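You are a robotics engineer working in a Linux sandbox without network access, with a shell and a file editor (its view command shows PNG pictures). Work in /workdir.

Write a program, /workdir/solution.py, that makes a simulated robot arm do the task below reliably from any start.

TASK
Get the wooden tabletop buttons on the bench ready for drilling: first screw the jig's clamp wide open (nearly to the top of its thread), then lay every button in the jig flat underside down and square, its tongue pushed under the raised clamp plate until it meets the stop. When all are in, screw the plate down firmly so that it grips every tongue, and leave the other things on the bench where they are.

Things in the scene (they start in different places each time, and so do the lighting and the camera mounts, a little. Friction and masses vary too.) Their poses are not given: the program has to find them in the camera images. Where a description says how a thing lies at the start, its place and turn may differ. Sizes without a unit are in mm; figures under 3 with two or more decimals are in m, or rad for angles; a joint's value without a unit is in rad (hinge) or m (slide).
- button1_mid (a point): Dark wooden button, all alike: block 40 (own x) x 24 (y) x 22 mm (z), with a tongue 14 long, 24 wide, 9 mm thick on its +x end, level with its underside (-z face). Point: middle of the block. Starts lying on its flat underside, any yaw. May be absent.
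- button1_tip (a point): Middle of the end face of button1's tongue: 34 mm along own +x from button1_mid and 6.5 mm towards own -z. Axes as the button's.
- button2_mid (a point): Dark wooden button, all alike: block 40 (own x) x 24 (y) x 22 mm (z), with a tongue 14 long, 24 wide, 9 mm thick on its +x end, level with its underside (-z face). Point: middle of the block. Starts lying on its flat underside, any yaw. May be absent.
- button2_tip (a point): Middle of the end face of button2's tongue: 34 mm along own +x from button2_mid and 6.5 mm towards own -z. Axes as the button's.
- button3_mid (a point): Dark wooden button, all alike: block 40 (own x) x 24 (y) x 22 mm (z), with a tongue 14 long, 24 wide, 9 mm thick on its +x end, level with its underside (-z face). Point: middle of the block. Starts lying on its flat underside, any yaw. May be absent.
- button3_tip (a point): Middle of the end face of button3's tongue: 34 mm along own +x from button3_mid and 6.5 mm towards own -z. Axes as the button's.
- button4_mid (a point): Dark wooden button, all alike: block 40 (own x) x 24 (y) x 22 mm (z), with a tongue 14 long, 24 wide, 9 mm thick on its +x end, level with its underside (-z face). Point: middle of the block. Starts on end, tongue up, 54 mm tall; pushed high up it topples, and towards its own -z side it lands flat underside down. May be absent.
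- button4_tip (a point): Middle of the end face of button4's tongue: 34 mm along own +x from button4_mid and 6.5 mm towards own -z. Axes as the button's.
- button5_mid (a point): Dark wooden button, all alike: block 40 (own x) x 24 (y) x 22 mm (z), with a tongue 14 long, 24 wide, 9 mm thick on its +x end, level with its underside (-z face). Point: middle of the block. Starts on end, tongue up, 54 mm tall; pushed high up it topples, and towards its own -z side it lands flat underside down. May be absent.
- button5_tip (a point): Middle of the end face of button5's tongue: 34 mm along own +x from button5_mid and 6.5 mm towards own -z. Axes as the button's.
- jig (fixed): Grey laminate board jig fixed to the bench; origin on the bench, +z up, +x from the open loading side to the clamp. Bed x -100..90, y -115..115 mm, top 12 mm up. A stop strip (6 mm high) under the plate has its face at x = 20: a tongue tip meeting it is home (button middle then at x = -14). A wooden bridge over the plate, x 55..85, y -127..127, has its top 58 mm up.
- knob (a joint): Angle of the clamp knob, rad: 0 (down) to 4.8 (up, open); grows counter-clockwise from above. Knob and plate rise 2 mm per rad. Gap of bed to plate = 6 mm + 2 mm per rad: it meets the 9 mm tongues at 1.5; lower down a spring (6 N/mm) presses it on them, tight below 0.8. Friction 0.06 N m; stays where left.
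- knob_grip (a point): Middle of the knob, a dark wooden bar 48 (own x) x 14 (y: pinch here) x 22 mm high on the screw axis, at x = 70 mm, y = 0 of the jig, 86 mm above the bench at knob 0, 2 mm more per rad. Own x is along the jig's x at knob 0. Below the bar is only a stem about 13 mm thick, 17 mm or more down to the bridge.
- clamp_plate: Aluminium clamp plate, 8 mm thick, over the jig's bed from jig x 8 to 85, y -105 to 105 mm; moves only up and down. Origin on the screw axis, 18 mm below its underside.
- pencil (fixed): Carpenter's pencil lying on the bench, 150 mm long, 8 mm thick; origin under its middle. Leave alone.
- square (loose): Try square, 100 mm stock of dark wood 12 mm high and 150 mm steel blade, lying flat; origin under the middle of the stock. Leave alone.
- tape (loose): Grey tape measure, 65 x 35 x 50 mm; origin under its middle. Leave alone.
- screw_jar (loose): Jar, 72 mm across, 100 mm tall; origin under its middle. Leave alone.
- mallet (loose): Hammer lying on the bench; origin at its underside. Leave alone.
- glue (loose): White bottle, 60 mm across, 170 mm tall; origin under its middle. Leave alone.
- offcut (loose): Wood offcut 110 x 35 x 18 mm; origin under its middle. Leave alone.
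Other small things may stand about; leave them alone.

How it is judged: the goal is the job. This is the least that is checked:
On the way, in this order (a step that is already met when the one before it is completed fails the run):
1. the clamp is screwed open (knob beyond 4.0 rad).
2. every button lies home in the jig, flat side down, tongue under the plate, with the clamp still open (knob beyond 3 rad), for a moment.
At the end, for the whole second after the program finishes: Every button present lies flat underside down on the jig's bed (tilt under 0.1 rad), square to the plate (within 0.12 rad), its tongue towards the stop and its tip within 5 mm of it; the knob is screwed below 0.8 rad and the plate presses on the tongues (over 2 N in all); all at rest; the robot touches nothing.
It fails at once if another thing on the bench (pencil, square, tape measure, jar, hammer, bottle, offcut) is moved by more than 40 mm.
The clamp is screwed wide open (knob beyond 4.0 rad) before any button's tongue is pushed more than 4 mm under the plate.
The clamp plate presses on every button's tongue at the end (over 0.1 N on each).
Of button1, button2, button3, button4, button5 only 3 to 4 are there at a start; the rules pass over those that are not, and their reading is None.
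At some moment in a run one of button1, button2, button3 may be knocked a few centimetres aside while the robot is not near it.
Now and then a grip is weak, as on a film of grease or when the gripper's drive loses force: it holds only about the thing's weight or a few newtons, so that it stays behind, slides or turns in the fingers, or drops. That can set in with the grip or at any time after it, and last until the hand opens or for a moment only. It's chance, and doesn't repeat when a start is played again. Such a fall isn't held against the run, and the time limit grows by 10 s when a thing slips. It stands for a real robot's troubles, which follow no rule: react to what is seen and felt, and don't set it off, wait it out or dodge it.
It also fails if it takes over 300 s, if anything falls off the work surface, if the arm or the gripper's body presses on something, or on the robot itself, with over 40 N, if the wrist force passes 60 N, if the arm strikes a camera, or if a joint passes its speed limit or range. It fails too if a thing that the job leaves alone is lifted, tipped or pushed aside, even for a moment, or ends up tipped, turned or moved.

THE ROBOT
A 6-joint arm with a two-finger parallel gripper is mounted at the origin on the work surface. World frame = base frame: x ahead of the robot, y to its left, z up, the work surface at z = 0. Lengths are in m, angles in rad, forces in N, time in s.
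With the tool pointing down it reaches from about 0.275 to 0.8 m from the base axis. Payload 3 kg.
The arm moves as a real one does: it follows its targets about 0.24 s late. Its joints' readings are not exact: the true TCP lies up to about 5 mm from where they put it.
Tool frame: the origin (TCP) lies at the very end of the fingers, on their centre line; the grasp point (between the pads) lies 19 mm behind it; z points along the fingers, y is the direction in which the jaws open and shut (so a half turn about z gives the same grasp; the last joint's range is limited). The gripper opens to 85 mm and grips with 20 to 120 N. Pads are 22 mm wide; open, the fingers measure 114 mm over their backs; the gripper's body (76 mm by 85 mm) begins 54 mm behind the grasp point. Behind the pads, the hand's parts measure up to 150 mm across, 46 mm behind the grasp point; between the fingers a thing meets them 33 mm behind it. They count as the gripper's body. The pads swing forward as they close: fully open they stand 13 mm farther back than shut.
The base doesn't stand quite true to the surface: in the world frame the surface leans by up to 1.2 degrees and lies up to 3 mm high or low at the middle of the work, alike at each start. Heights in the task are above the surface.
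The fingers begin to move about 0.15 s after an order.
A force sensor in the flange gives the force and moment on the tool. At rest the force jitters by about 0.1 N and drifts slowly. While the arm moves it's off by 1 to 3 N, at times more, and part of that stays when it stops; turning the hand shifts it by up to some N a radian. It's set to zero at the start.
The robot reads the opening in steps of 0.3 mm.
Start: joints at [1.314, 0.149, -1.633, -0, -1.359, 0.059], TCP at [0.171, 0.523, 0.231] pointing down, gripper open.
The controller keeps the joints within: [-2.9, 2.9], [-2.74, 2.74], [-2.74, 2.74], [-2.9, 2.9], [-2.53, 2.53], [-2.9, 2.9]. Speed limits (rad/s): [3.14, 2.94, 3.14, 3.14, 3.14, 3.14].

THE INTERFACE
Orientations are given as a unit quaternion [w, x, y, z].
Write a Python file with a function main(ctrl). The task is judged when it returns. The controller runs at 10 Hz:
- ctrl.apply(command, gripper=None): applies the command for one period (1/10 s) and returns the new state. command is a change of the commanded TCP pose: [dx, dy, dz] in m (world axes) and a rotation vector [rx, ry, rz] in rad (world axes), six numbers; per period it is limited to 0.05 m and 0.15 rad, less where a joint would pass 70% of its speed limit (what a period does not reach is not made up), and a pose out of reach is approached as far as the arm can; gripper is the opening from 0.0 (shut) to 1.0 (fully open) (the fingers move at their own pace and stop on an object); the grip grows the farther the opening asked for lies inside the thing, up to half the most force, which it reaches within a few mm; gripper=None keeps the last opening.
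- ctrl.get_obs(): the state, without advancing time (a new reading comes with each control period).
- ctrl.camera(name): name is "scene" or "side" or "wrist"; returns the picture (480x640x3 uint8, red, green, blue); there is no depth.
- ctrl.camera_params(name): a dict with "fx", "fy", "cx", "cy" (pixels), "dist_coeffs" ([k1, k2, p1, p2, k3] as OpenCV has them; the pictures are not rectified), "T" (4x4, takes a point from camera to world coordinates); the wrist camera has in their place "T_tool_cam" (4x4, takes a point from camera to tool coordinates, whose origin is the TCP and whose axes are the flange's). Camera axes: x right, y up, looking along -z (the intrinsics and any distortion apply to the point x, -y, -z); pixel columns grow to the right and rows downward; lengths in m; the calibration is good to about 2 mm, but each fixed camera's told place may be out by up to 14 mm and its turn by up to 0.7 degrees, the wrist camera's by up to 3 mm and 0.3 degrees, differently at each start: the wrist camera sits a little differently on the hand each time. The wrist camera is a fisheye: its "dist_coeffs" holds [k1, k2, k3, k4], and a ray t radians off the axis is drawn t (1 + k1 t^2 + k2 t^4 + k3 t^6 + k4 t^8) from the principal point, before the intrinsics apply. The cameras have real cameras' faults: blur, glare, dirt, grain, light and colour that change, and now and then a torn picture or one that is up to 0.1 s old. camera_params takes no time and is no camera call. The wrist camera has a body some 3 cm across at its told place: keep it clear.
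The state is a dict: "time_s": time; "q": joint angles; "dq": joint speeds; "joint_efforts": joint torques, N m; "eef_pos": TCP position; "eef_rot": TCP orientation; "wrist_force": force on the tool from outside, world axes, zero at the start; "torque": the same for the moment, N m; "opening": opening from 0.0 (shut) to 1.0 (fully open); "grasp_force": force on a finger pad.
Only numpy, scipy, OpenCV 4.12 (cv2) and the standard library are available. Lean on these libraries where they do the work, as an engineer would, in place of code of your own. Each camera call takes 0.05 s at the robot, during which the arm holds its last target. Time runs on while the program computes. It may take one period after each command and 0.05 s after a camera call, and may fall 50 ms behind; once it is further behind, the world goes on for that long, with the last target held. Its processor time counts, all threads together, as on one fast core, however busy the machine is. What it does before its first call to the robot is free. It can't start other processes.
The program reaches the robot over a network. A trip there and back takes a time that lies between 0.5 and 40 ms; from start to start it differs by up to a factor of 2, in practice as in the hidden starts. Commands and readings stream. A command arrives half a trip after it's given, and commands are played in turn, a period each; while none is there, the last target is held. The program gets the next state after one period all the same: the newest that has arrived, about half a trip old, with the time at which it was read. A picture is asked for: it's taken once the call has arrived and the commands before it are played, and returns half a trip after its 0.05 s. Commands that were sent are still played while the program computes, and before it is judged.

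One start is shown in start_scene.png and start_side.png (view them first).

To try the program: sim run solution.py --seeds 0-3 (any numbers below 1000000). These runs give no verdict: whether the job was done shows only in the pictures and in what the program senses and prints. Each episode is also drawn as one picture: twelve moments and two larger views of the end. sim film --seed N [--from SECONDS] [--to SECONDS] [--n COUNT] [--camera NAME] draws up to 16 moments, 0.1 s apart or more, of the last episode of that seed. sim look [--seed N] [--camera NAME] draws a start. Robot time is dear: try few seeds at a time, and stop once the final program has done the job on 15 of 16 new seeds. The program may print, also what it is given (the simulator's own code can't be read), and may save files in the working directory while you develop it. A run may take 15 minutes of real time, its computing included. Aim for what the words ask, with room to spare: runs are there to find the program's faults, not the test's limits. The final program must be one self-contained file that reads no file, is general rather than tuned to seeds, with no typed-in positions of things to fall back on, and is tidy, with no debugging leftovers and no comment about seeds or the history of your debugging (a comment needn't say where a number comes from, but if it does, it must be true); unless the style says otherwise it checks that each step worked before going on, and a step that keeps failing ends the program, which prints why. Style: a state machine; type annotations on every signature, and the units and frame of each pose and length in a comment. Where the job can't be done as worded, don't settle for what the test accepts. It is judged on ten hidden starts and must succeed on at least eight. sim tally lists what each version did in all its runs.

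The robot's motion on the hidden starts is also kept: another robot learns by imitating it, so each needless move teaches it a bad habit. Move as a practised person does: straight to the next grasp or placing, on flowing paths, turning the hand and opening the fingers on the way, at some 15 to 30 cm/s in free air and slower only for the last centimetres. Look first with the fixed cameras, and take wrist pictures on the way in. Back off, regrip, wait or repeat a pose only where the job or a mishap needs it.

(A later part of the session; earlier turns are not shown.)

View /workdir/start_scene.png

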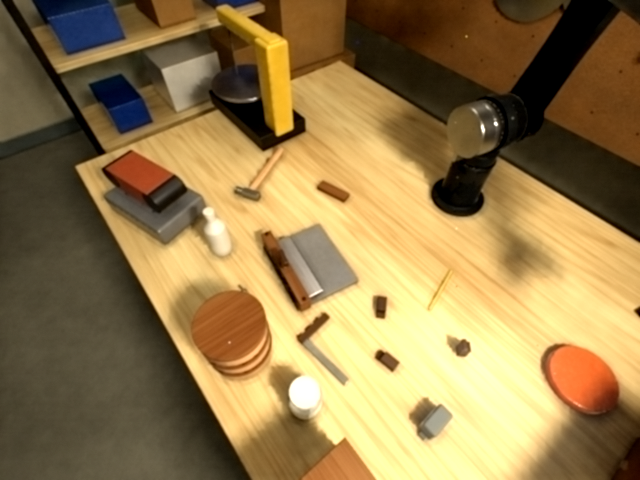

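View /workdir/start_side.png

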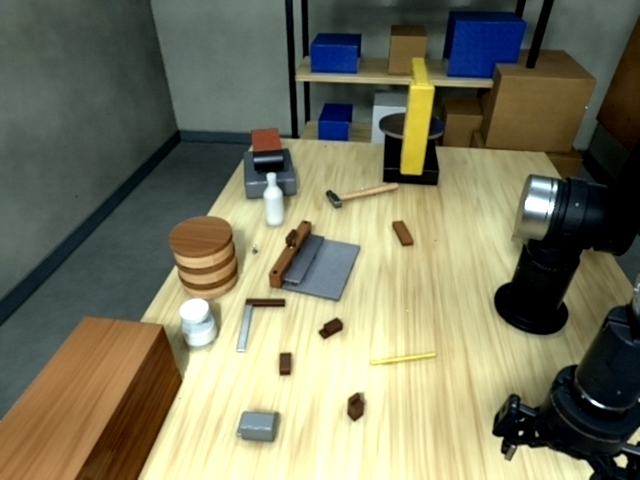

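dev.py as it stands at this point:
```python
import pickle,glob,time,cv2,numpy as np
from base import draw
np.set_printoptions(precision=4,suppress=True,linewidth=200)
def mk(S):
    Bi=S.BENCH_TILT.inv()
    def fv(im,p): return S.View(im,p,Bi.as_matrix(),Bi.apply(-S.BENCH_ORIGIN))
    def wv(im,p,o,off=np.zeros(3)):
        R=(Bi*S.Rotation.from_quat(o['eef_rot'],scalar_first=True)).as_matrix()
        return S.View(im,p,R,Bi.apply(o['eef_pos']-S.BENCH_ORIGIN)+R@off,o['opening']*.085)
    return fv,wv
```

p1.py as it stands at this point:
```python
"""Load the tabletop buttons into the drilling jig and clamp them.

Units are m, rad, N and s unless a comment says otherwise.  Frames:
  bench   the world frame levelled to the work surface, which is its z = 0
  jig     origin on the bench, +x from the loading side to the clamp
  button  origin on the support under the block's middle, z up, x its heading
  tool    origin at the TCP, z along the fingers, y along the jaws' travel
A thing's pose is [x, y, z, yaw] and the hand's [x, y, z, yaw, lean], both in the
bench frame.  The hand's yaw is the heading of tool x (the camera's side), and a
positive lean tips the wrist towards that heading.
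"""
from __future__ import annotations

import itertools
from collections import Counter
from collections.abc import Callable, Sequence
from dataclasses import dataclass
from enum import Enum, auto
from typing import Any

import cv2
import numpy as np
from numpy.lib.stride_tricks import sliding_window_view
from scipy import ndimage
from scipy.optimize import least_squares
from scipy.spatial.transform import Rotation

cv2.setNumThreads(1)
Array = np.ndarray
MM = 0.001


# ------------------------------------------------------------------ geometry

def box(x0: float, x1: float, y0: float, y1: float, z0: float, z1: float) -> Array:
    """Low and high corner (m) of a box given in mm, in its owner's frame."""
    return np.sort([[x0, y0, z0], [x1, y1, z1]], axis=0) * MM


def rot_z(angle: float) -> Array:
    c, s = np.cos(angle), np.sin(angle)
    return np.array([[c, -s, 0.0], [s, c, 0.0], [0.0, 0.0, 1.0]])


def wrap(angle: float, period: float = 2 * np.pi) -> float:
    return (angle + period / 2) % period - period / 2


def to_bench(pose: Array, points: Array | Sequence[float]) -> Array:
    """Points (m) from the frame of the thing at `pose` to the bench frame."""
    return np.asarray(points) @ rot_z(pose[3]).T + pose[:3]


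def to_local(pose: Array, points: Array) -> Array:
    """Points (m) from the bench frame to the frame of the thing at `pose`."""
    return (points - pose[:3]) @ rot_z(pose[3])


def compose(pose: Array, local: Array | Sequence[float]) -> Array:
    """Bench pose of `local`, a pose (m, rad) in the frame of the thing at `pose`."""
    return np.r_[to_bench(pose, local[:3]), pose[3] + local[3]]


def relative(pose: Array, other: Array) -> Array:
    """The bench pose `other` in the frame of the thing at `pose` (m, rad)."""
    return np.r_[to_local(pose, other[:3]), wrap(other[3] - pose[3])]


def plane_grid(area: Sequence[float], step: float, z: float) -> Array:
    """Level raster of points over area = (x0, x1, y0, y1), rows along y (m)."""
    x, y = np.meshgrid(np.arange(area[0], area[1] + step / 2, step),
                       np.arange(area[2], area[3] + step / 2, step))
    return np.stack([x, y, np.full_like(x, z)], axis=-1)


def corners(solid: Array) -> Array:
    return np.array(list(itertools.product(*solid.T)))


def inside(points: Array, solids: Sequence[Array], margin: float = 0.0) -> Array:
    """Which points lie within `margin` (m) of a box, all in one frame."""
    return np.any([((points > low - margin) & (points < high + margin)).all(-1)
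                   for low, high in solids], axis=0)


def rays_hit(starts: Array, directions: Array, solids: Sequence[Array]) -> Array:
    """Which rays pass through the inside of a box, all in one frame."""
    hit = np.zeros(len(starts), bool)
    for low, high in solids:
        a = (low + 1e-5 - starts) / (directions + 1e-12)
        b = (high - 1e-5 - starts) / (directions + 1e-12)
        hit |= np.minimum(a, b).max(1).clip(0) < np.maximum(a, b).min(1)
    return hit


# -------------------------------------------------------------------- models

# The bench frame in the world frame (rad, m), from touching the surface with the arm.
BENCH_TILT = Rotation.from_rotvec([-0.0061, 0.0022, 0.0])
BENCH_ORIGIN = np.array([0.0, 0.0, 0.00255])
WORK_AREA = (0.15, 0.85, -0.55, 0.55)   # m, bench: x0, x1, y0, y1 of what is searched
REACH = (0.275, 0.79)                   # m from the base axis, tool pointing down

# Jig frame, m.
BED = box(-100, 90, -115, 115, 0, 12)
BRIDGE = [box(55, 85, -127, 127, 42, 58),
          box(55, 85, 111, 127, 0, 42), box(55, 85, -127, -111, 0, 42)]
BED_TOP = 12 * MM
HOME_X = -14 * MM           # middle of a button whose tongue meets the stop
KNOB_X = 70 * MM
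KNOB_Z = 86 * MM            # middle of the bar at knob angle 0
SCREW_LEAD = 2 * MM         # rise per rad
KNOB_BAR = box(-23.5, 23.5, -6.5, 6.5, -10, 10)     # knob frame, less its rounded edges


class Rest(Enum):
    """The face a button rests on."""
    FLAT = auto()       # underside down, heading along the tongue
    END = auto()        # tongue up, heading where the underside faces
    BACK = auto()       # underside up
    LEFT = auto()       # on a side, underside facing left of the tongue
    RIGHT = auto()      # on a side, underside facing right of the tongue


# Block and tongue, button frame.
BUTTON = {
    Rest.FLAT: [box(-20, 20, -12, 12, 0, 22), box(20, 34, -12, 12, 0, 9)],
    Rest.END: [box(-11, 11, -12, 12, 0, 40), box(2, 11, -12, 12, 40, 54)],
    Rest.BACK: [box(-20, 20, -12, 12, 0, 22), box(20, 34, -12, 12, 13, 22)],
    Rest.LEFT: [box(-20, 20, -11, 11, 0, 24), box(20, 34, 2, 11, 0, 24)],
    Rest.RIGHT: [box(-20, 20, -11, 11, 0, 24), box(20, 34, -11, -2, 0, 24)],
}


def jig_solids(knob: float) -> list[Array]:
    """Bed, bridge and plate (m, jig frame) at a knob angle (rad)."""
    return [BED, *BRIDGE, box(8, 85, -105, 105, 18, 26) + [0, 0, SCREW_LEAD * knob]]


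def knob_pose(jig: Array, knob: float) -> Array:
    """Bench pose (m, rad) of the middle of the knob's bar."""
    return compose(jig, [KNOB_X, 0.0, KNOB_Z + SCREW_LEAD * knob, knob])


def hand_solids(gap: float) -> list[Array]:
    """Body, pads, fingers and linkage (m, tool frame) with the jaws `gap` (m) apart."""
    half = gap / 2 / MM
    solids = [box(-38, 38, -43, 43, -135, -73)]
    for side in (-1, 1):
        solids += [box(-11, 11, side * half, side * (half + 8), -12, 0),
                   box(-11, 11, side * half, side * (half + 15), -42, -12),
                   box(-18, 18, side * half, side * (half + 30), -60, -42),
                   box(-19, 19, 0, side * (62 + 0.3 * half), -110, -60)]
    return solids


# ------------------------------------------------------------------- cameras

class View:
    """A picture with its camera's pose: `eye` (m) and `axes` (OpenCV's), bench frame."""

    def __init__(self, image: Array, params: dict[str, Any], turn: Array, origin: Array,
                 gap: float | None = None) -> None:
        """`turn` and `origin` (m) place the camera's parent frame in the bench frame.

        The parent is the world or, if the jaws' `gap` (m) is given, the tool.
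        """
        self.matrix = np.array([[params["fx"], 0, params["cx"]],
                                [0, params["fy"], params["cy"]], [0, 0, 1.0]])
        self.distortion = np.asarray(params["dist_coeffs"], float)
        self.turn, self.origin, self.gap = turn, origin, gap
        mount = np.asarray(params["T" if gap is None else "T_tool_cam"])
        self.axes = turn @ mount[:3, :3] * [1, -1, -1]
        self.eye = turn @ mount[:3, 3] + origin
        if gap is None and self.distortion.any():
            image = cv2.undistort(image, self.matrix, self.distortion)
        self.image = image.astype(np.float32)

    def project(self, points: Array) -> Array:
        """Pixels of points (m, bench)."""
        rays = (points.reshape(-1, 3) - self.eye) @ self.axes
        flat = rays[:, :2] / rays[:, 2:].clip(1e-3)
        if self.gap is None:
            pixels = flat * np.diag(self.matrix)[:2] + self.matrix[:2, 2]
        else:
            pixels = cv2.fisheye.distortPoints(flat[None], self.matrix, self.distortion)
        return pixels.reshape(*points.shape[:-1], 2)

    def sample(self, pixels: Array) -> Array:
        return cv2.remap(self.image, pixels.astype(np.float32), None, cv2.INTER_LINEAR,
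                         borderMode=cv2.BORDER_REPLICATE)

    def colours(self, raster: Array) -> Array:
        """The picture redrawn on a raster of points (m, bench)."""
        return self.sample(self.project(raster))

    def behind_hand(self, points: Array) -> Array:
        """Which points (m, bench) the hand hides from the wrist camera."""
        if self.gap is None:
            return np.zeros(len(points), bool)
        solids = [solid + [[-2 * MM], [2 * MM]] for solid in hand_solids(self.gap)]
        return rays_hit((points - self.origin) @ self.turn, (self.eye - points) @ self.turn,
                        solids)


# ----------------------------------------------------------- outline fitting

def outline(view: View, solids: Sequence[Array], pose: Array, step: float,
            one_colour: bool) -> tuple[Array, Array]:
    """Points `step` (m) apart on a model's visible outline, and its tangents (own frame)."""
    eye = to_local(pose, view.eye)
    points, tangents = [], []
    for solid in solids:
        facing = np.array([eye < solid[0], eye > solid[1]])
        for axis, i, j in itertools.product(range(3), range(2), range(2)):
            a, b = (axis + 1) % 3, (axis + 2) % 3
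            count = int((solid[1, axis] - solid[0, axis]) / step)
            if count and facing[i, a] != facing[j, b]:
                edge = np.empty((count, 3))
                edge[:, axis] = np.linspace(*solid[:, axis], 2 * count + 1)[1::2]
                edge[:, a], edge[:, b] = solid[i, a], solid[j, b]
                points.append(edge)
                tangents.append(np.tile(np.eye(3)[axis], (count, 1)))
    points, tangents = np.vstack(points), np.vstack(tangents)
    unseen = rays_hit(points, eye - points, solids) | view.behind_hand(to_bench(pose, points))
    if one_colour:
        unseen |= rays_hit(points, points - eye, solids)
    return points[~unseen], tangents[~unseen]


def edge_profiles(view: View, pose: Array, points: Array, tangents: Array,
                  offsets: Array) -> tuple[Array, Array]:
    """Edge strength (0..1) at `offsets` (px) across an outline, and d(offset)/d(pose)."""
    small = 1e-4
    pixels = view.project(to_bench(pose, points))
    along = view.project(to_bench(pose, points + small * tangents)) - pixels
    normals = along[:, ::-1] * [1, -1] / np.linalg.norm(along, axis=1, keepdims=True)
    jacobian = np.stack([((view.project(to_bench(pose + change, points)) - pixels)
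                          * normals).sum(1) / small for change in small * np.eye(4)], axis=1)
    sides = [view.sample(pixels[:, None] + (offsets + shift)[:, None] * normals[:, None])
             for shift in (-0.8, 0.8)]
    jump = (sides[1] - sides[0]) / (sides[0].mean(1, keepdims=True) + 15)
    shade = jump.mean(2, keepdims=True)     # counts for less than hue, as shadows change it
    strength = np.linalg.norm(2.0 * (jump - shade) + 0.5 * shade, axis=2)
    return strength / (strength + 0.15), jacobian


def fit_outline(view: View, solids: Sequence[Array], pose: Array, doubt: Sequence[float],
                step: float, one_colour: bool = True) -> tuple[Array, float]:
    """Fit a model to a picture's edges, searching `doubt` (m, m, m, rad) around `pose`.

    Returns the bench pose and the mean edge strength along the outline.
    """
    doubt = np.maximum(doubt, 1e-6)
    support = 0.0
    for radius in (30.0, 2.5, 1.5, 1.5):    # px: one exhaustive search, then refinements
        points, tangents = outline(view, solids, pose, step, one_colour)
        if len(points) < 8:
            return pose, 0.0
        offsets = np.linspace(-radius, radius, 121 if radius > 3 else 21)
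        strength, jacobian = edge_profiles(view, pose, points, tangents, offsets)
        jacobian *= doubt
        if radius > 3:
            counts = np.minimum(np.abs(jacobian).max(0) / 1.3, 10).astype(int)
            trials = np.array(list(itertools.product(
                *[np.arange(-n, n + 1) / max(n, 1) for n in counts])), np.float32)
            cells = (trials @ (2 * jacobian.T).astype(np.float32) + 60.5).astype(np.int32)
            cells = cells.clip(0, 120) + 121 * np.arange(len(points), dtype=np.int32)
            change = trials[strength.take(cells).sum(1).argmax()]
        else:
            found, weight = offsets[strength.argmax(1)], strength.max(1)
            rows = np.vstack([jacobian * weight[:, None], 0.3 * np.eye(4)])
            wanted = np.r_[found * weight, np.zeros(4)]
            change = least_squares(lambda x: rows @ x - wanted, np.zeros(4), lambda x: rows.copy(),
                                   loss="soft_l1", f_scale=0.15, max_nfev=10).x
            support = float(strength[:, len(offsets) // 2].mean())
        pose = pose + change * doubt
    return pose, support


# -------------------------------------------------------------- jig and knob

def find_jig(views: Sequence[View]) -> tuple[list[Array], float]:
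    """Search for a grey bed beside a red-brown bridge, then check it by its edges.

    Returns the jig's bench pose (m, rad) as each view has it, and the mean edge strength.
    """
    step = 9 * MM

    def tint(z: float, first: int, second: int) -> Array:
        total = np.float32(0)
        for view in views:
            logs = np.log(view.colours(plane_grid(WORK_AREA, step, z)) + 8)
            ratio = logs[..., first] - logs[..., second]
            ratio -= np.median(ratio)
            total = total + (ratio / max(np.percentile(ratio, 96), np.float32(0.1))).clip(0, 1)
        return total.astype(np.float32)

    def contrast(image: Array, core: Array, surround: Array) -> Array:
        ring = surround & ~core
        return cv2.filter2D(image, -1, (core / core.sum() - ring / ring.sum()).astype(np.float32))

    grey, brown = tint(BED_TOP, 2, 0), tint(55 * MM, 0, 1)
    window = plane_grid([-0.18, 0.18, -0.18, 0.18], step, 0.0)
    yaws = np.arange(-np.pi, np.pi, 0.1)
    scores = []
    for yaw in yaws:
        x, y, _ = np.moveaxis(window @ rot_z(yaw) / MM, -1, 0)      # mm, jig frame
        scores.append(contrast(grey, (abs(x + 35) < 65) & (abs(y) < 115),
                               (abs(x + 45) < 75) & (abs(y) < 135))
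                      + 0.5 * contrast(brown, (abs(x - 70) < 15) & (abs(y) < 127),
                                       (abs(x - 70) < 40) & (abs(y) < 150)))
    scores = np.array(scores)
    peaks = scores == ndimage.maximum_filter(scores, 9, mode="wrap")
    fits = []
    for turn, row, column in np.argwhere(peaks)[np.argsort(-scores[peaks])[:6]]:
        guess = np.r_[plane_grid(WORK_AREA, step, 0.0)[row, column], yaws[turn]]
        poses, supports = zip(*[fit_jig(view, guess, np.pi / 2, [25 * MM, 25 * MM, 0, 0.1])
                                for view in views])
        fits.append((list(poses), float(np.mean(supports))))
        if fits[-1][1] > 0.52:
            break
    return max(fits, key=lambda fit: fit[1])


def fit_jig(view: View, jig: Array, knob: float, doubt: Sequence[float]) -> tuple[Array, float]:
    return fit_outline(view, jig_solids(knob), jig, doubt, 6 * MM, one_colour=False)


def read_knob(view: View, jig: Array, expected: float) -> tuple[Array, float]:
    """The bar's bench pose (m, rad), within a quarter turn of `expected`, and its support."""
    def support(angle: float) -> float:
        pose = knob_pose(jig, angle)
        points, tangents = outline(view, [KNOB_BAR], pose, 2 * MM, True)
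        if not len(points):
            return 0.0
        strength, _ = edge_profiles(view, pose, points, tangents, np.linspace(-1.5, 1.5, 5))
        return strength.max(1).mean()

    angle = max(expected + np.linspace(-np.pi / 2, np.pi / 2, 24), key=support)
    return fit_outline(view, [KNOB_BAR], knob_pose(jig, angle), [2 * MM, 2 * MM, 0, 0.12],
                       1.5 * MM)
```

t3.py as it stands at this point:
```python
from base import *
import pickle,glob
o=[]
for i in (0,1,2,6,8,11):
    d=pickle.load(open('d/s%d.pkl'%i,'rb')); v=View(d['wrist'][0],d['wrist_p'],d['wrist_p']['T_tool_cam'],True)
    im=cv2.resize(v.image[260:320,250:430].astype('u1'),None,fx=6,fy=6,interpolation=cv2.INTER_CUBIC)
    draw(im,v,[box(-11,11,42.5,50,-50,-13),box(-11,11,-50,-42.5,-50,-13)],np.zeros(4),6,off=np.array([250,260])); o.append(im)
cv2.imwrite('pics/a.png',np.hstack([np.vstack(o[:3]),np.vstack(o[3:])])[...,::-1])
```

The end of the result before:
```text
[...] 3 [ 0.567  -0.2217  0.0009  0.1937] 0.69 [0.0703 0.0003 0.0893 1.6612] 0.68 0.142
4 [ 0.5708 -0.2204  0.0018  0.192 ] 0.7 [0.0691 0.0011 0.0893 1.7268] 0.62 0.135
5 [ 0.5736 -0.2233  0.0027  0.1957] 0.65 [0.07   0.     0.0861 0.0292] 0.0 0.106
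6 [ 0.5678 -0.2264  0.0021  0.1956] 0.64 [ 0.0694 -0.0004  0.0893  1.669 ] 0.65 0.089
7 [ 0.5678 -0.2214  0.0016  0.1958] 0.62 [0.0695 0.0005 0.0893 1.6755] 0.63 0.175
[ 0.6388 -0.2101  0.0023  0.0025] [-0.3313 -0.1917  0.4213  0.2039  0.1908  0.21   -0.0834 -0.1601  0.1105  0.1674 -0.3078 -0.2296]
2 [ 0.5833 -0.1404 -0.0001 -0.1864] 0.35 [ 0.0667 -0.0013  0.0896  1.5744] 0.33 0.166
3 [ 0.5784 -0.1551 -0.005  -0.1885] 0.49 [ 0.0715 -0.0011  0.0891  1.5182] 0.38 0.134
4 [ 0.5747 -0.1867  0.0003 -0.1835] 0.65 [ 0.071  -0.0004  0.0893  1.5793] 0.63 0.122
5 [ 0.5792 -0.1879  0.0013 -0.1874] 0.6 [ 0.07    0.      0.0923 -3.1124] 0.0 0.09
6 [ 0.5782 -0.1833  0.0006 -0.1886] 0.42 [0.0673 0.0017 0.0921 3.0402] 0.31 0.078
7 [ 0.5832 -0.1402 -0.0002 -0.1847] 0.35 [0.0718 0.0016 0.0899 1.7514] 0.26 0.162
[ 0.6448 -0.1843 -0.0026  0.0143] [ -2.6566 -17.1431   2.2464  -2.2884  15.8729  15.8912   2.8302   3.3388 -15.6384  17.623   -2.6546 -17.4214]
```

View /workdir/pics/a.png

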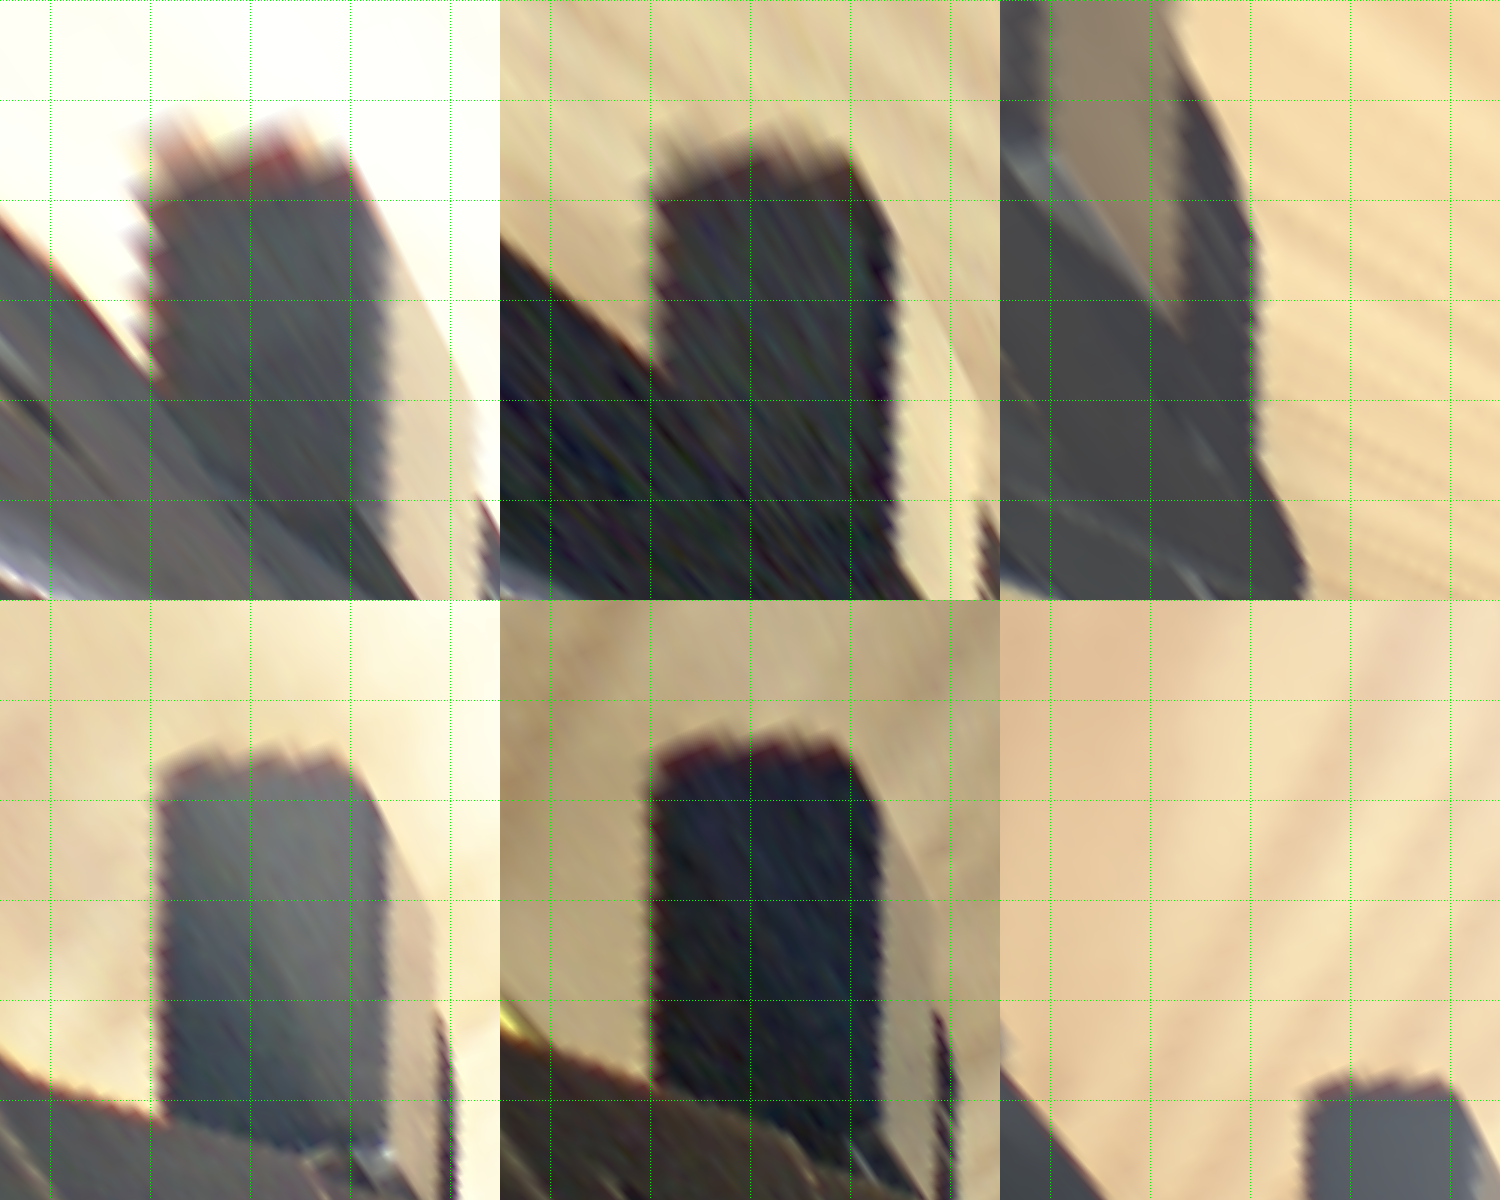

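```bash
cd /workdir; python3 - <<'E'
s=open('p1.py').read()
a=s.index("        if self.gap is None:\n            return np.zeros(len(points), bool)"); b=s.index("# ----------------------------------------------------------- outline")
s=s[:a]+'''        return rays_hit((points - self.origin) @ self.turn, (self.eye - points) @ self.turn,
                        self.hand)


'''+s[b:]
s=s.replace("""        self.turn, self.origin, self.gap = turn, origin, gap
""","""        self.turn, self.origin, self.on_wrist = turn, origin, gap is not None
        self.hand = [] if gap is None else [solid + [[-MM], [MM]] for solid in hand_solids(gap)]
""").replace("""        if self.gap is None:
            pixels = flat * np.diag(self.matrix)[:2] + self.matrix[:2, 2]
        else:
            pixels = cv2.fisheye.distortPoints(flat[None], self.matrix, self.distortion)
""","""        if self.on_wrist:
            pixels = cv2.fisheye.distortPoints(flat[None], self.matrix, self.distortion)
        else:
            pixels = flat * np.diag(self.matrix)[:2] + self.matrix[:2, 2]
""").replace("/ 1.3, 10)","/ 1.3, 13)")
s=s.replace("# -------------------------------------------------------------- jig and knob",'''def wrist_camera_offset(image: Array, params: dict[str, Any]) -> Array:
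    """The wrist camera's true place less its told one (m, tool), from the open pads."""
    view = View(image, params, np.eye(3), np.zeros(3), FULL_GAP)
    view.hand = []
    pose, support = fit_outline(view, OPEN_PADS, np.zeros(4), [6 * MM, 6 * MM, 3 * MM, 0], MM)
    return -pose[:3] if support > 0.4 else np.zeros(3)


# -------------------------------------------------------------- jig and knob''')
s=s.replace("\n\nclass Rest",'''
FULL_GAP = 85 * MM
OPEN_PADS = [box(-10, 12, y, y, -36, -14) for y in (-42.5, 42.5)]   # inner faces as seen, tool frame


class Rest''')
open('p1.py','w').write(s)
E
cat > p2.py <<'E'
# ------------------------------------------------------------------- buttons

HEADINGS = np.linspace(-np.pi, np.pi, 36, endpoint=False)
PATCH_CELL = 1.25 * MM      # raster of a close-up, square to the line of sight
PATCH_SIZE = 60             # cells across a silhouette
PATCH_PLAY = 7              # cells a silhouette may shift each way


@dataclass
class Sighting:
    """How well one dark spot in one picture matches each rest and heading."""
    match: dict[Rest, Array]    # correlation per heading
    place: dict[Rest, Array]    # best origin per heading (m, bench)

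    def quality(self) -> float:
        return max(match.max() for match in self.match.values())


@dataclass(eq=False)
class Button:
    rest: Rest
    pose: Array                 # m, rad, bench
    sightings: list[Sighting]

    def distance(self, point: Array) -> float:
        """Level distance (m) from a point (m, bench)."""
        return float(np.linalg.norm(self.pose[:2] - point[:2]))


def dark_spots(view: View, area: Sequence[float], floor: float) -> list[Array]:
    """Middles (m, bench) of button-sized dark spots in `area`, on a support `floor` (m) up."""
    step = 3 * MM
    raster = plane_grid(area, step, floor + 13 * MM)
    green = view.colours(raster)[..., 1] + 5
    ground = cv2.morphologyEx(cv2.blur(green, (5, 5)), cv2.MORPH_CLOSE, np.ones((23, 23)))
    dark = ((0.85 - green / ground) / 0.35).clip(0, 1)
    blob = cv2.GaussianBlur(dark, None, 4.0) - cv2.GaussianBlur(dark, None, 8.0)
    peaks = (blob == ndimage.maximum_filter(blob, 9)) & (blob > 0.17)
    spots = raster[peaks][np.argsort(-blob[peaks])]
    return list(spots[~view.behind_hand(spots)])


def sight(view: View, spot: Array, floor: float, rests: Sequence[Rest]) -> Sighting:
    """Correlate the button's silhouettes with the picture around `spot` (m, bench)."""
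    ray = (spot - view.eye) / np.linalg.norm(spot - view.eye)
    across = np.linalg.svd(ray[None])[2][1:]
    span = PATCH_SIZE + 2 * PATCH_PLAY
    cells = np.dstack(np.meshgrid(*[np.arange(span) - (span - 1) / 2] * 2))
    raster = spot + PATCH_CELL * cells @ across
    green = view.colours(raster)[..., 1]
    seen = ~view.behind_hand(raster.reshape(-1, 3)).reshape(green.shape)
    ground = np.percentile(green[seen], 65)
    wood = np.percentile(green[np.linalg.norm(cells, axis=2) < 9], 70)
    dark = ((ground - green) * seen / max(ground - wood, 1.0)).clip(0.25, 0.85)
    windows = sliding_window_view(dark.astype(np.float32), (PATCH_SIZE, PATCH_SIZE))
    windows = windows.reshape(-1, PATCH_SIZE ** 2)
    play = np.arange(-PATCH_PLAY, PATCH_PLAY + 1)
    shifts = np.dstack(np.meshgrid(play, play)).reshape(-1, 2) * PATCH_CELL @ across
    rim = cv2.getStructuringElement(cv2.MORPH_ELLIPSE, (11, 11))
    pixel = np.linalg.norm(spot - view.eye) / view.matrix[0, 0] / PATCH_CELL
    sighting = Sighting({}, {})
    for rest in rests:
        model = np.vstack([corners(solid) for solid in BUTTON[rest]])
        middle = 0.85 * model[:8].mean(0) + 0.15 * model[8:].mean(0)
        scale = (floor + middle[2] - view.eye[2]) / (spot[2] - view.eye[2])
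        shapes, masks = [], []
        for heading in HEADINGS:
            rays = (model - middle) @ rot_z(heading).T + scale * (spot - view.eye)
            flat = rays @ across.T / (rays @ ray)[:, None] * ((spot - view.eye) @ ray)
            fine = np.rint(4 * flat / PATCH_CELL + 2 * PATCH_SIZE - 0.5).astype(np.int32)
            canvas = np.zeros((4 * PATCH_SIZE, 4 * PATCH_SIZE), np.uint8)
            for part in (fine[:8], fine[8:]):
                cv2.fillConvexPoly(canvas, cv2.convexHull(part), 255)
            shape = cv2.resize(cv2.resize(canvas, None, fx=0.5, fy=0.5), None, fx=0.5, fy=0.5)
            shapes.append(cv2.GaussianBlur(shape, (5, 5), 0.45 * pixel).ravel())
            masks.append(cv2.dilate(shape, rim).ravel() > 127)
        shapes, masks = np.float32(shapes), np.float32(masks)
        count = masks.sum(1)
        shapes -= masks * (shapes.sum(1) / count)[:, None]
        spread = windows ** 2 @ masks.T - (windows @ masks.T) ** 2 / count
        match = windows @ shapes.T / np.sqrt(spread.clip(1.0) * (shapes ** 2).sum(1))
        sighting.match[rest] = match.max(0)
        sighting.place[rest] = (view.eye + scale * (spot + shifts[match.argmax(0)] - view.eye)
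                                - [rot_z(heading) @ middle for heading in HEADINGS])
    return sighting


def identify(sightings: list[Sighting]) -> Button:
    """The rest and heading that suit all sightings best, placed as in the last one."""
    rests = [rest for rest in Rest if all(rest in each.match for each in sightings)]
    misfit = np.array([np.mean([np.log(1.005 - each.match[rest]) for each in sightings], axis=0)
                       + (0.0 if rest in (Rest.FLAT, Rest.END) else 0.1) for rest in rests])
    which, turn = np.unravel_index(misfit.argmin(), misfit.shape)
    rest = rests[which]
    return Button(rest, np.r_[sightings[-1].place[rest][turn], HEADINGS[turn]], sightings)


E
cat > t5.py <<'E'
from dev import *
open('lib.py','w').write(open('p1.py').read()+open('p2.py').read())
import lib as S
from lib import *
fv,wv=mk(S)
rows=[]
for i in range(12):
    d=pickle.load(open('d/s%d.pkl'%i,'rb'))
    print(i,[wrist_camera_offset(im,d['wrist_p'])*1e3 for im in d['wrist'][:2]])
    V=[fv(d[c][0],d[c+'_p']) for c in('scene','side')]; row=[]
    for v in V:
        t=time.time();sp=dark_spots(v,WORK_AREA,0); sp=[s for s in sp if .25<np.hypot(*s[:2])<.8];t1=time.time()
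        ss=[sight(v,s,0,list(Rest)) for s in sp]; print('  ',len(sp),round(t1-t,2),round(time.time()-t1,2),[round(float(s.quality()),2) for s in ss])
        ss.sort(key=lambda s:-s.quality())
        for s in ss[:7]:
            b=identify([s]); uv=v.project(b.pose[None,:3]+[0,0,.015])[0].astype(int)-18
            im=cv2.resize(cv2.getRectSubPix(v.image.astype('u1'),(36,36),tuple(uv+17.5)),None,fx=4,fy=4,interpolation=cv2.INTER_CUBIC)
            a,c=((v.project(to_bench(b.pose,[[0,0,0],[.04,0,0]]))-uv+.5)*4).astype(int); cv2.line(im,a,c,(0,255,0))
            cv2.putText(im,'%s %.3f %.1f'%(b.rest.name,s.quality(),b.pose[3]),(2,12),0,.45,(0,0,255)); row.append(im)
        while len(row)%7: row.append(im*0)
    rows.append(np.hstack(row))
cv2.imwrite('pics/a.png',np.vstack(rows)[...,::-1])
E
OMP_NUM_THREADS=1 python3 t5.py
```

View /workdir/pics/a.png

```text
0 [array([0., 0., 0.]), array([0., 0., 0.])]
   18 0.02 1.17 [0.86, 0.87, 0.89, 0.75, 0.96, 0.75, 0.74, 0.72, 0.6, 0.7, 0.71, 0.67, 0.66, 0.64, 0.65, 0.62, 0.62, 0.54]
   26 0.01 1.71 [0.93, 0.97, 0.98, 0.95, 0.62, 0.72, 0.81, 0.66, 0.68, 0.67, 0.81, 0.61, 0.72, 0.67, 0.63, 0.59, 0.58, 0.55, 0.58, 0.47, 0.54, 0.57, 0.62, 0.49, 0.51, 0.61]
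1 [array([0., 0., 0.]), array([0., 0., 0.])]
   18 0.01 1.22 [0.98, 0.94, 0.95, 0.94, 0.82, 0.62, 0.83, 0.76, 0.61, 0.79, 0.61, 0.75, 0.72, 0.6, 0.47, 0.58, 0.47, 0.72]
   26 0.01 1.72 [0.96, 0.94, 0.95, 0.73, 0.71, 0.95, 0.69, 0.74, 0.76, 0.67, 0.69, 0.77, 0.62, 0.65, 0.55, 0.69, 0.47, 0.59, 0.6, 0.63, 0.65, 0.69, 0.85, 0.67, 0.73, 0.46]
2 [array([0., 0., 0.]), array([0., 0., 0.])]
   22 0.01 1.44 [0.85, 0.92, 0.94, 0.96, 0.66, 0.64, 0.76, 0.74, 0.75, 0.76, 0.75, 0.67, 0.7, 0.69, 0.72, 0.52, 0.6, 0.6, 0.48, 0.49, 0.55, 0.51]
   30 0.03 2.06 [0.96, 0.91, 0.97, 0.58, 0.95, 0.72, 0.63, 0.59, 0.71, 0.7, 0.63, 0.57, 0.85, 0.69, 0.67, 0.6, 0.71, 0.76, 0.68, 0.64, 0.65, 0.63, 0.58, 0.65, 0.58, 0.71, 0.58, 0.7, 0.54, 0.55]
3 [array([0., 0., 0.]), array([0., 0., 0.])]
   21 0.02 1.32 [0.89, 0.99, 0.93, 0.97, 0.76, 0.76, 0.78, 0.76, 0.72, 0.73, 0.63, 0.72, 0.74, 0.67, 0.76, 0.8, 0.79, 0.74, 0.6, 0.67, 0.58]
   26 0.01 1.62 [0.97, 0.85, 0.97, 0.83, 0.62, 0.75, 0.72, 0.68, 0.76, 0.74, 0.65, 0.75, 0.72, 0.67, 0.61, 0.69, 0.65, 0.58, 0.6, 0.57, 0.73, 0.73, 0.57, 0.74, 0.67, 0.61]
4 [array([0., 0., 0.]), array([0., 0., 0.])]
   18 0.01 1.06 [0.96, 0.89, 0.91, 0.96, 0.62, 0.72, 0.81, 0.64, 0.76, 0.66, 0.68, 0.68, 0.71, 0.5, 0.59, 0.69, 0.65, 0.6]
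   28 0.02 1.64 [0.91, 0.95, 0.93, 0.93, 0.73, 0.65, 0.71, 0.64, 0.78, 0.75, 0.75, 0.62, 0.6, 0.61, 0.72, 0.7, 0.5, 0.61, 0.54, 0.58, 0.53, 0.59, 0.58, 0.55, 0.56, 0.71, 0.45, 0.44]
5 [array([0., 0., 0.]), array([0., 0., 0.])]
   20 0.01 1.28 [0.87, 0.96, 0.97, 0.89, 0.7, 0.72, 0.81, 0.83, 0.7, 0.68, 0.82, 0.6, 0.57, 0.63, 0.47, 0.63, 0.71, 0.58, 0.58, 0.7]
   17 0.02 1.17 [0.95, 0.93, 0.95, 0.96, 0.67, 0.85, 0.8, 0.59, 0.7, 0.59, 0.72, 0.56, 0.63, 0.64, 0.64, 0.74, 0.65]
6 [array([0., 0., 0.]), array([0., 0., 0.])]
   14 0.02 1.02 [0.93, 0.9, 0.87, 0.78, 0.75, 0.68, 0.78, 0.59, 0.8, 0.69, 0.62, 0.77, 0.69, 0.63]
   30 0.01 2.14 [0.94, 0.88, 0.87, 0.53, 0.75, 0.68, 0.54, 0.73, 0.66, 0.7, 0.61, 0.58, 0.62, 0.6, 0.63, 0.74, 0.53, 0.6, 0.61, 0.59, 0.66, 0.62, 0.47, 0.38, 0.47, 0.6, 0.61, 0.64, 0.64, 0.57]
7 [array([0., 0., 0.]), array([0., 0., 0.])]
   24 0.02 1.63 [0.88, 0.94, 0.95, 0.62, 0.62, 0.73, 0.63, 0.48, 0.64, 0.75, 0.7, 0.69, 0.71, 0.69, 0.74, 0.58, 0.6, 0.68, 0.56, 0.56, 0.59, 0.46, 0.8, 0.6]
   27 0.01 1.87 [0.85, 0.88, 0.94, 0.63, 0.64, 0.72, 0.77, 0.74, 0.76, 0.74, 0.66, 0.73, 0.7, 0.64, 0.69, 0.59, 0.64, 0.48, 0.77, 0.65, 0.54, 0.56, 0.67, 0.69, 0.68, 0.62, 0.6]
8 [array([0., 0., 0.]), array([0., 0., 0.])]
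   18 0.02 1.27 [0.85, 0.94, 0.75, 0.89, 0.79, 0.74, 0.74, 0.68, 0.73, 0.53, 0.61, 0.68, 0.67, 0.65, 0.65, 0.71, 0.53, 0.47]
   21 0.02 1.56 [0.72, 0.86, 0.96, 0.96, 0.86, 0.74, 0.95, 0.85, 0.57, 0.74, 0.66, 0.72, 0.82, 0.61, 0.61, 0.62, 0.47, 0.58, 0.56, 0.68, 0.61]
9 [array([0., 0., 0.]), array([0., 0., 0.])]
   19 0.01 1.36 [0.84, 0.9, 0.7, 0.69, 0.81, 0.68, 0.8, 0.59, 0.68, 0.56, 0.73, 0.88, 0.63, 0.71, 0.59, 0.6, 0.67, 0.75, 0.45]
   24 0.02 1.68 [0.93, 0.97, 0.94, 0.68, 0.73, 0.7, 0.69, 0.6, 0.74, 0.85, 0.64, 0.63, 0.66, 0.75, 0.69, 0.57, 0.53, 0.73, 0.52, 0.65, 0.58, 0.74, 0.65, 0.65]
10 [array([0., 0., 0.]), array([0., 0., 0.])]
   17 0.04 1.24 [0.91, 0.91, 0.92, 0.8, 0.8, 0.8, 0.69, 0.7, 0.55, 0.65, 0.53, 0.62, 0.67, 0.62, 0.69, 0.72, 0.6]
   23 0.01 1.57 [0.98, 0.97, 0.94, 0.7, 0.65, 0.79, 0.72, 0.69, 0.57, 0.56, 0.6, 0.59, 0.69, 0.71, 0.61, 0.78, 0.48, 0.79, 0.68, 0.66, 0.69, 0.64, 0.64]
11 [array([0., 0., 0.]), array([0., 0., 0.])]
   24 0.01 1.63 [0.94, 0.95, 0.9, 0.94, 0.73, 0.77, 0.67, 0.74, 0.72, 0.74, 0.64, 0.66, 0.56, 0.68, 0.62, 0.7, 0.55, 0.71, 0.52, 0.56, 0.51, 0.6, 0.58, 0.49]
   16 0.01 1.12 [0.96, 0.92, 0.85, 0.72, 0.98, 0.7, 0.98, 0.72, 0.63, 0.71, 0.71, 0.62, 0.66, 0.73, 0.63, 0.53]
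```

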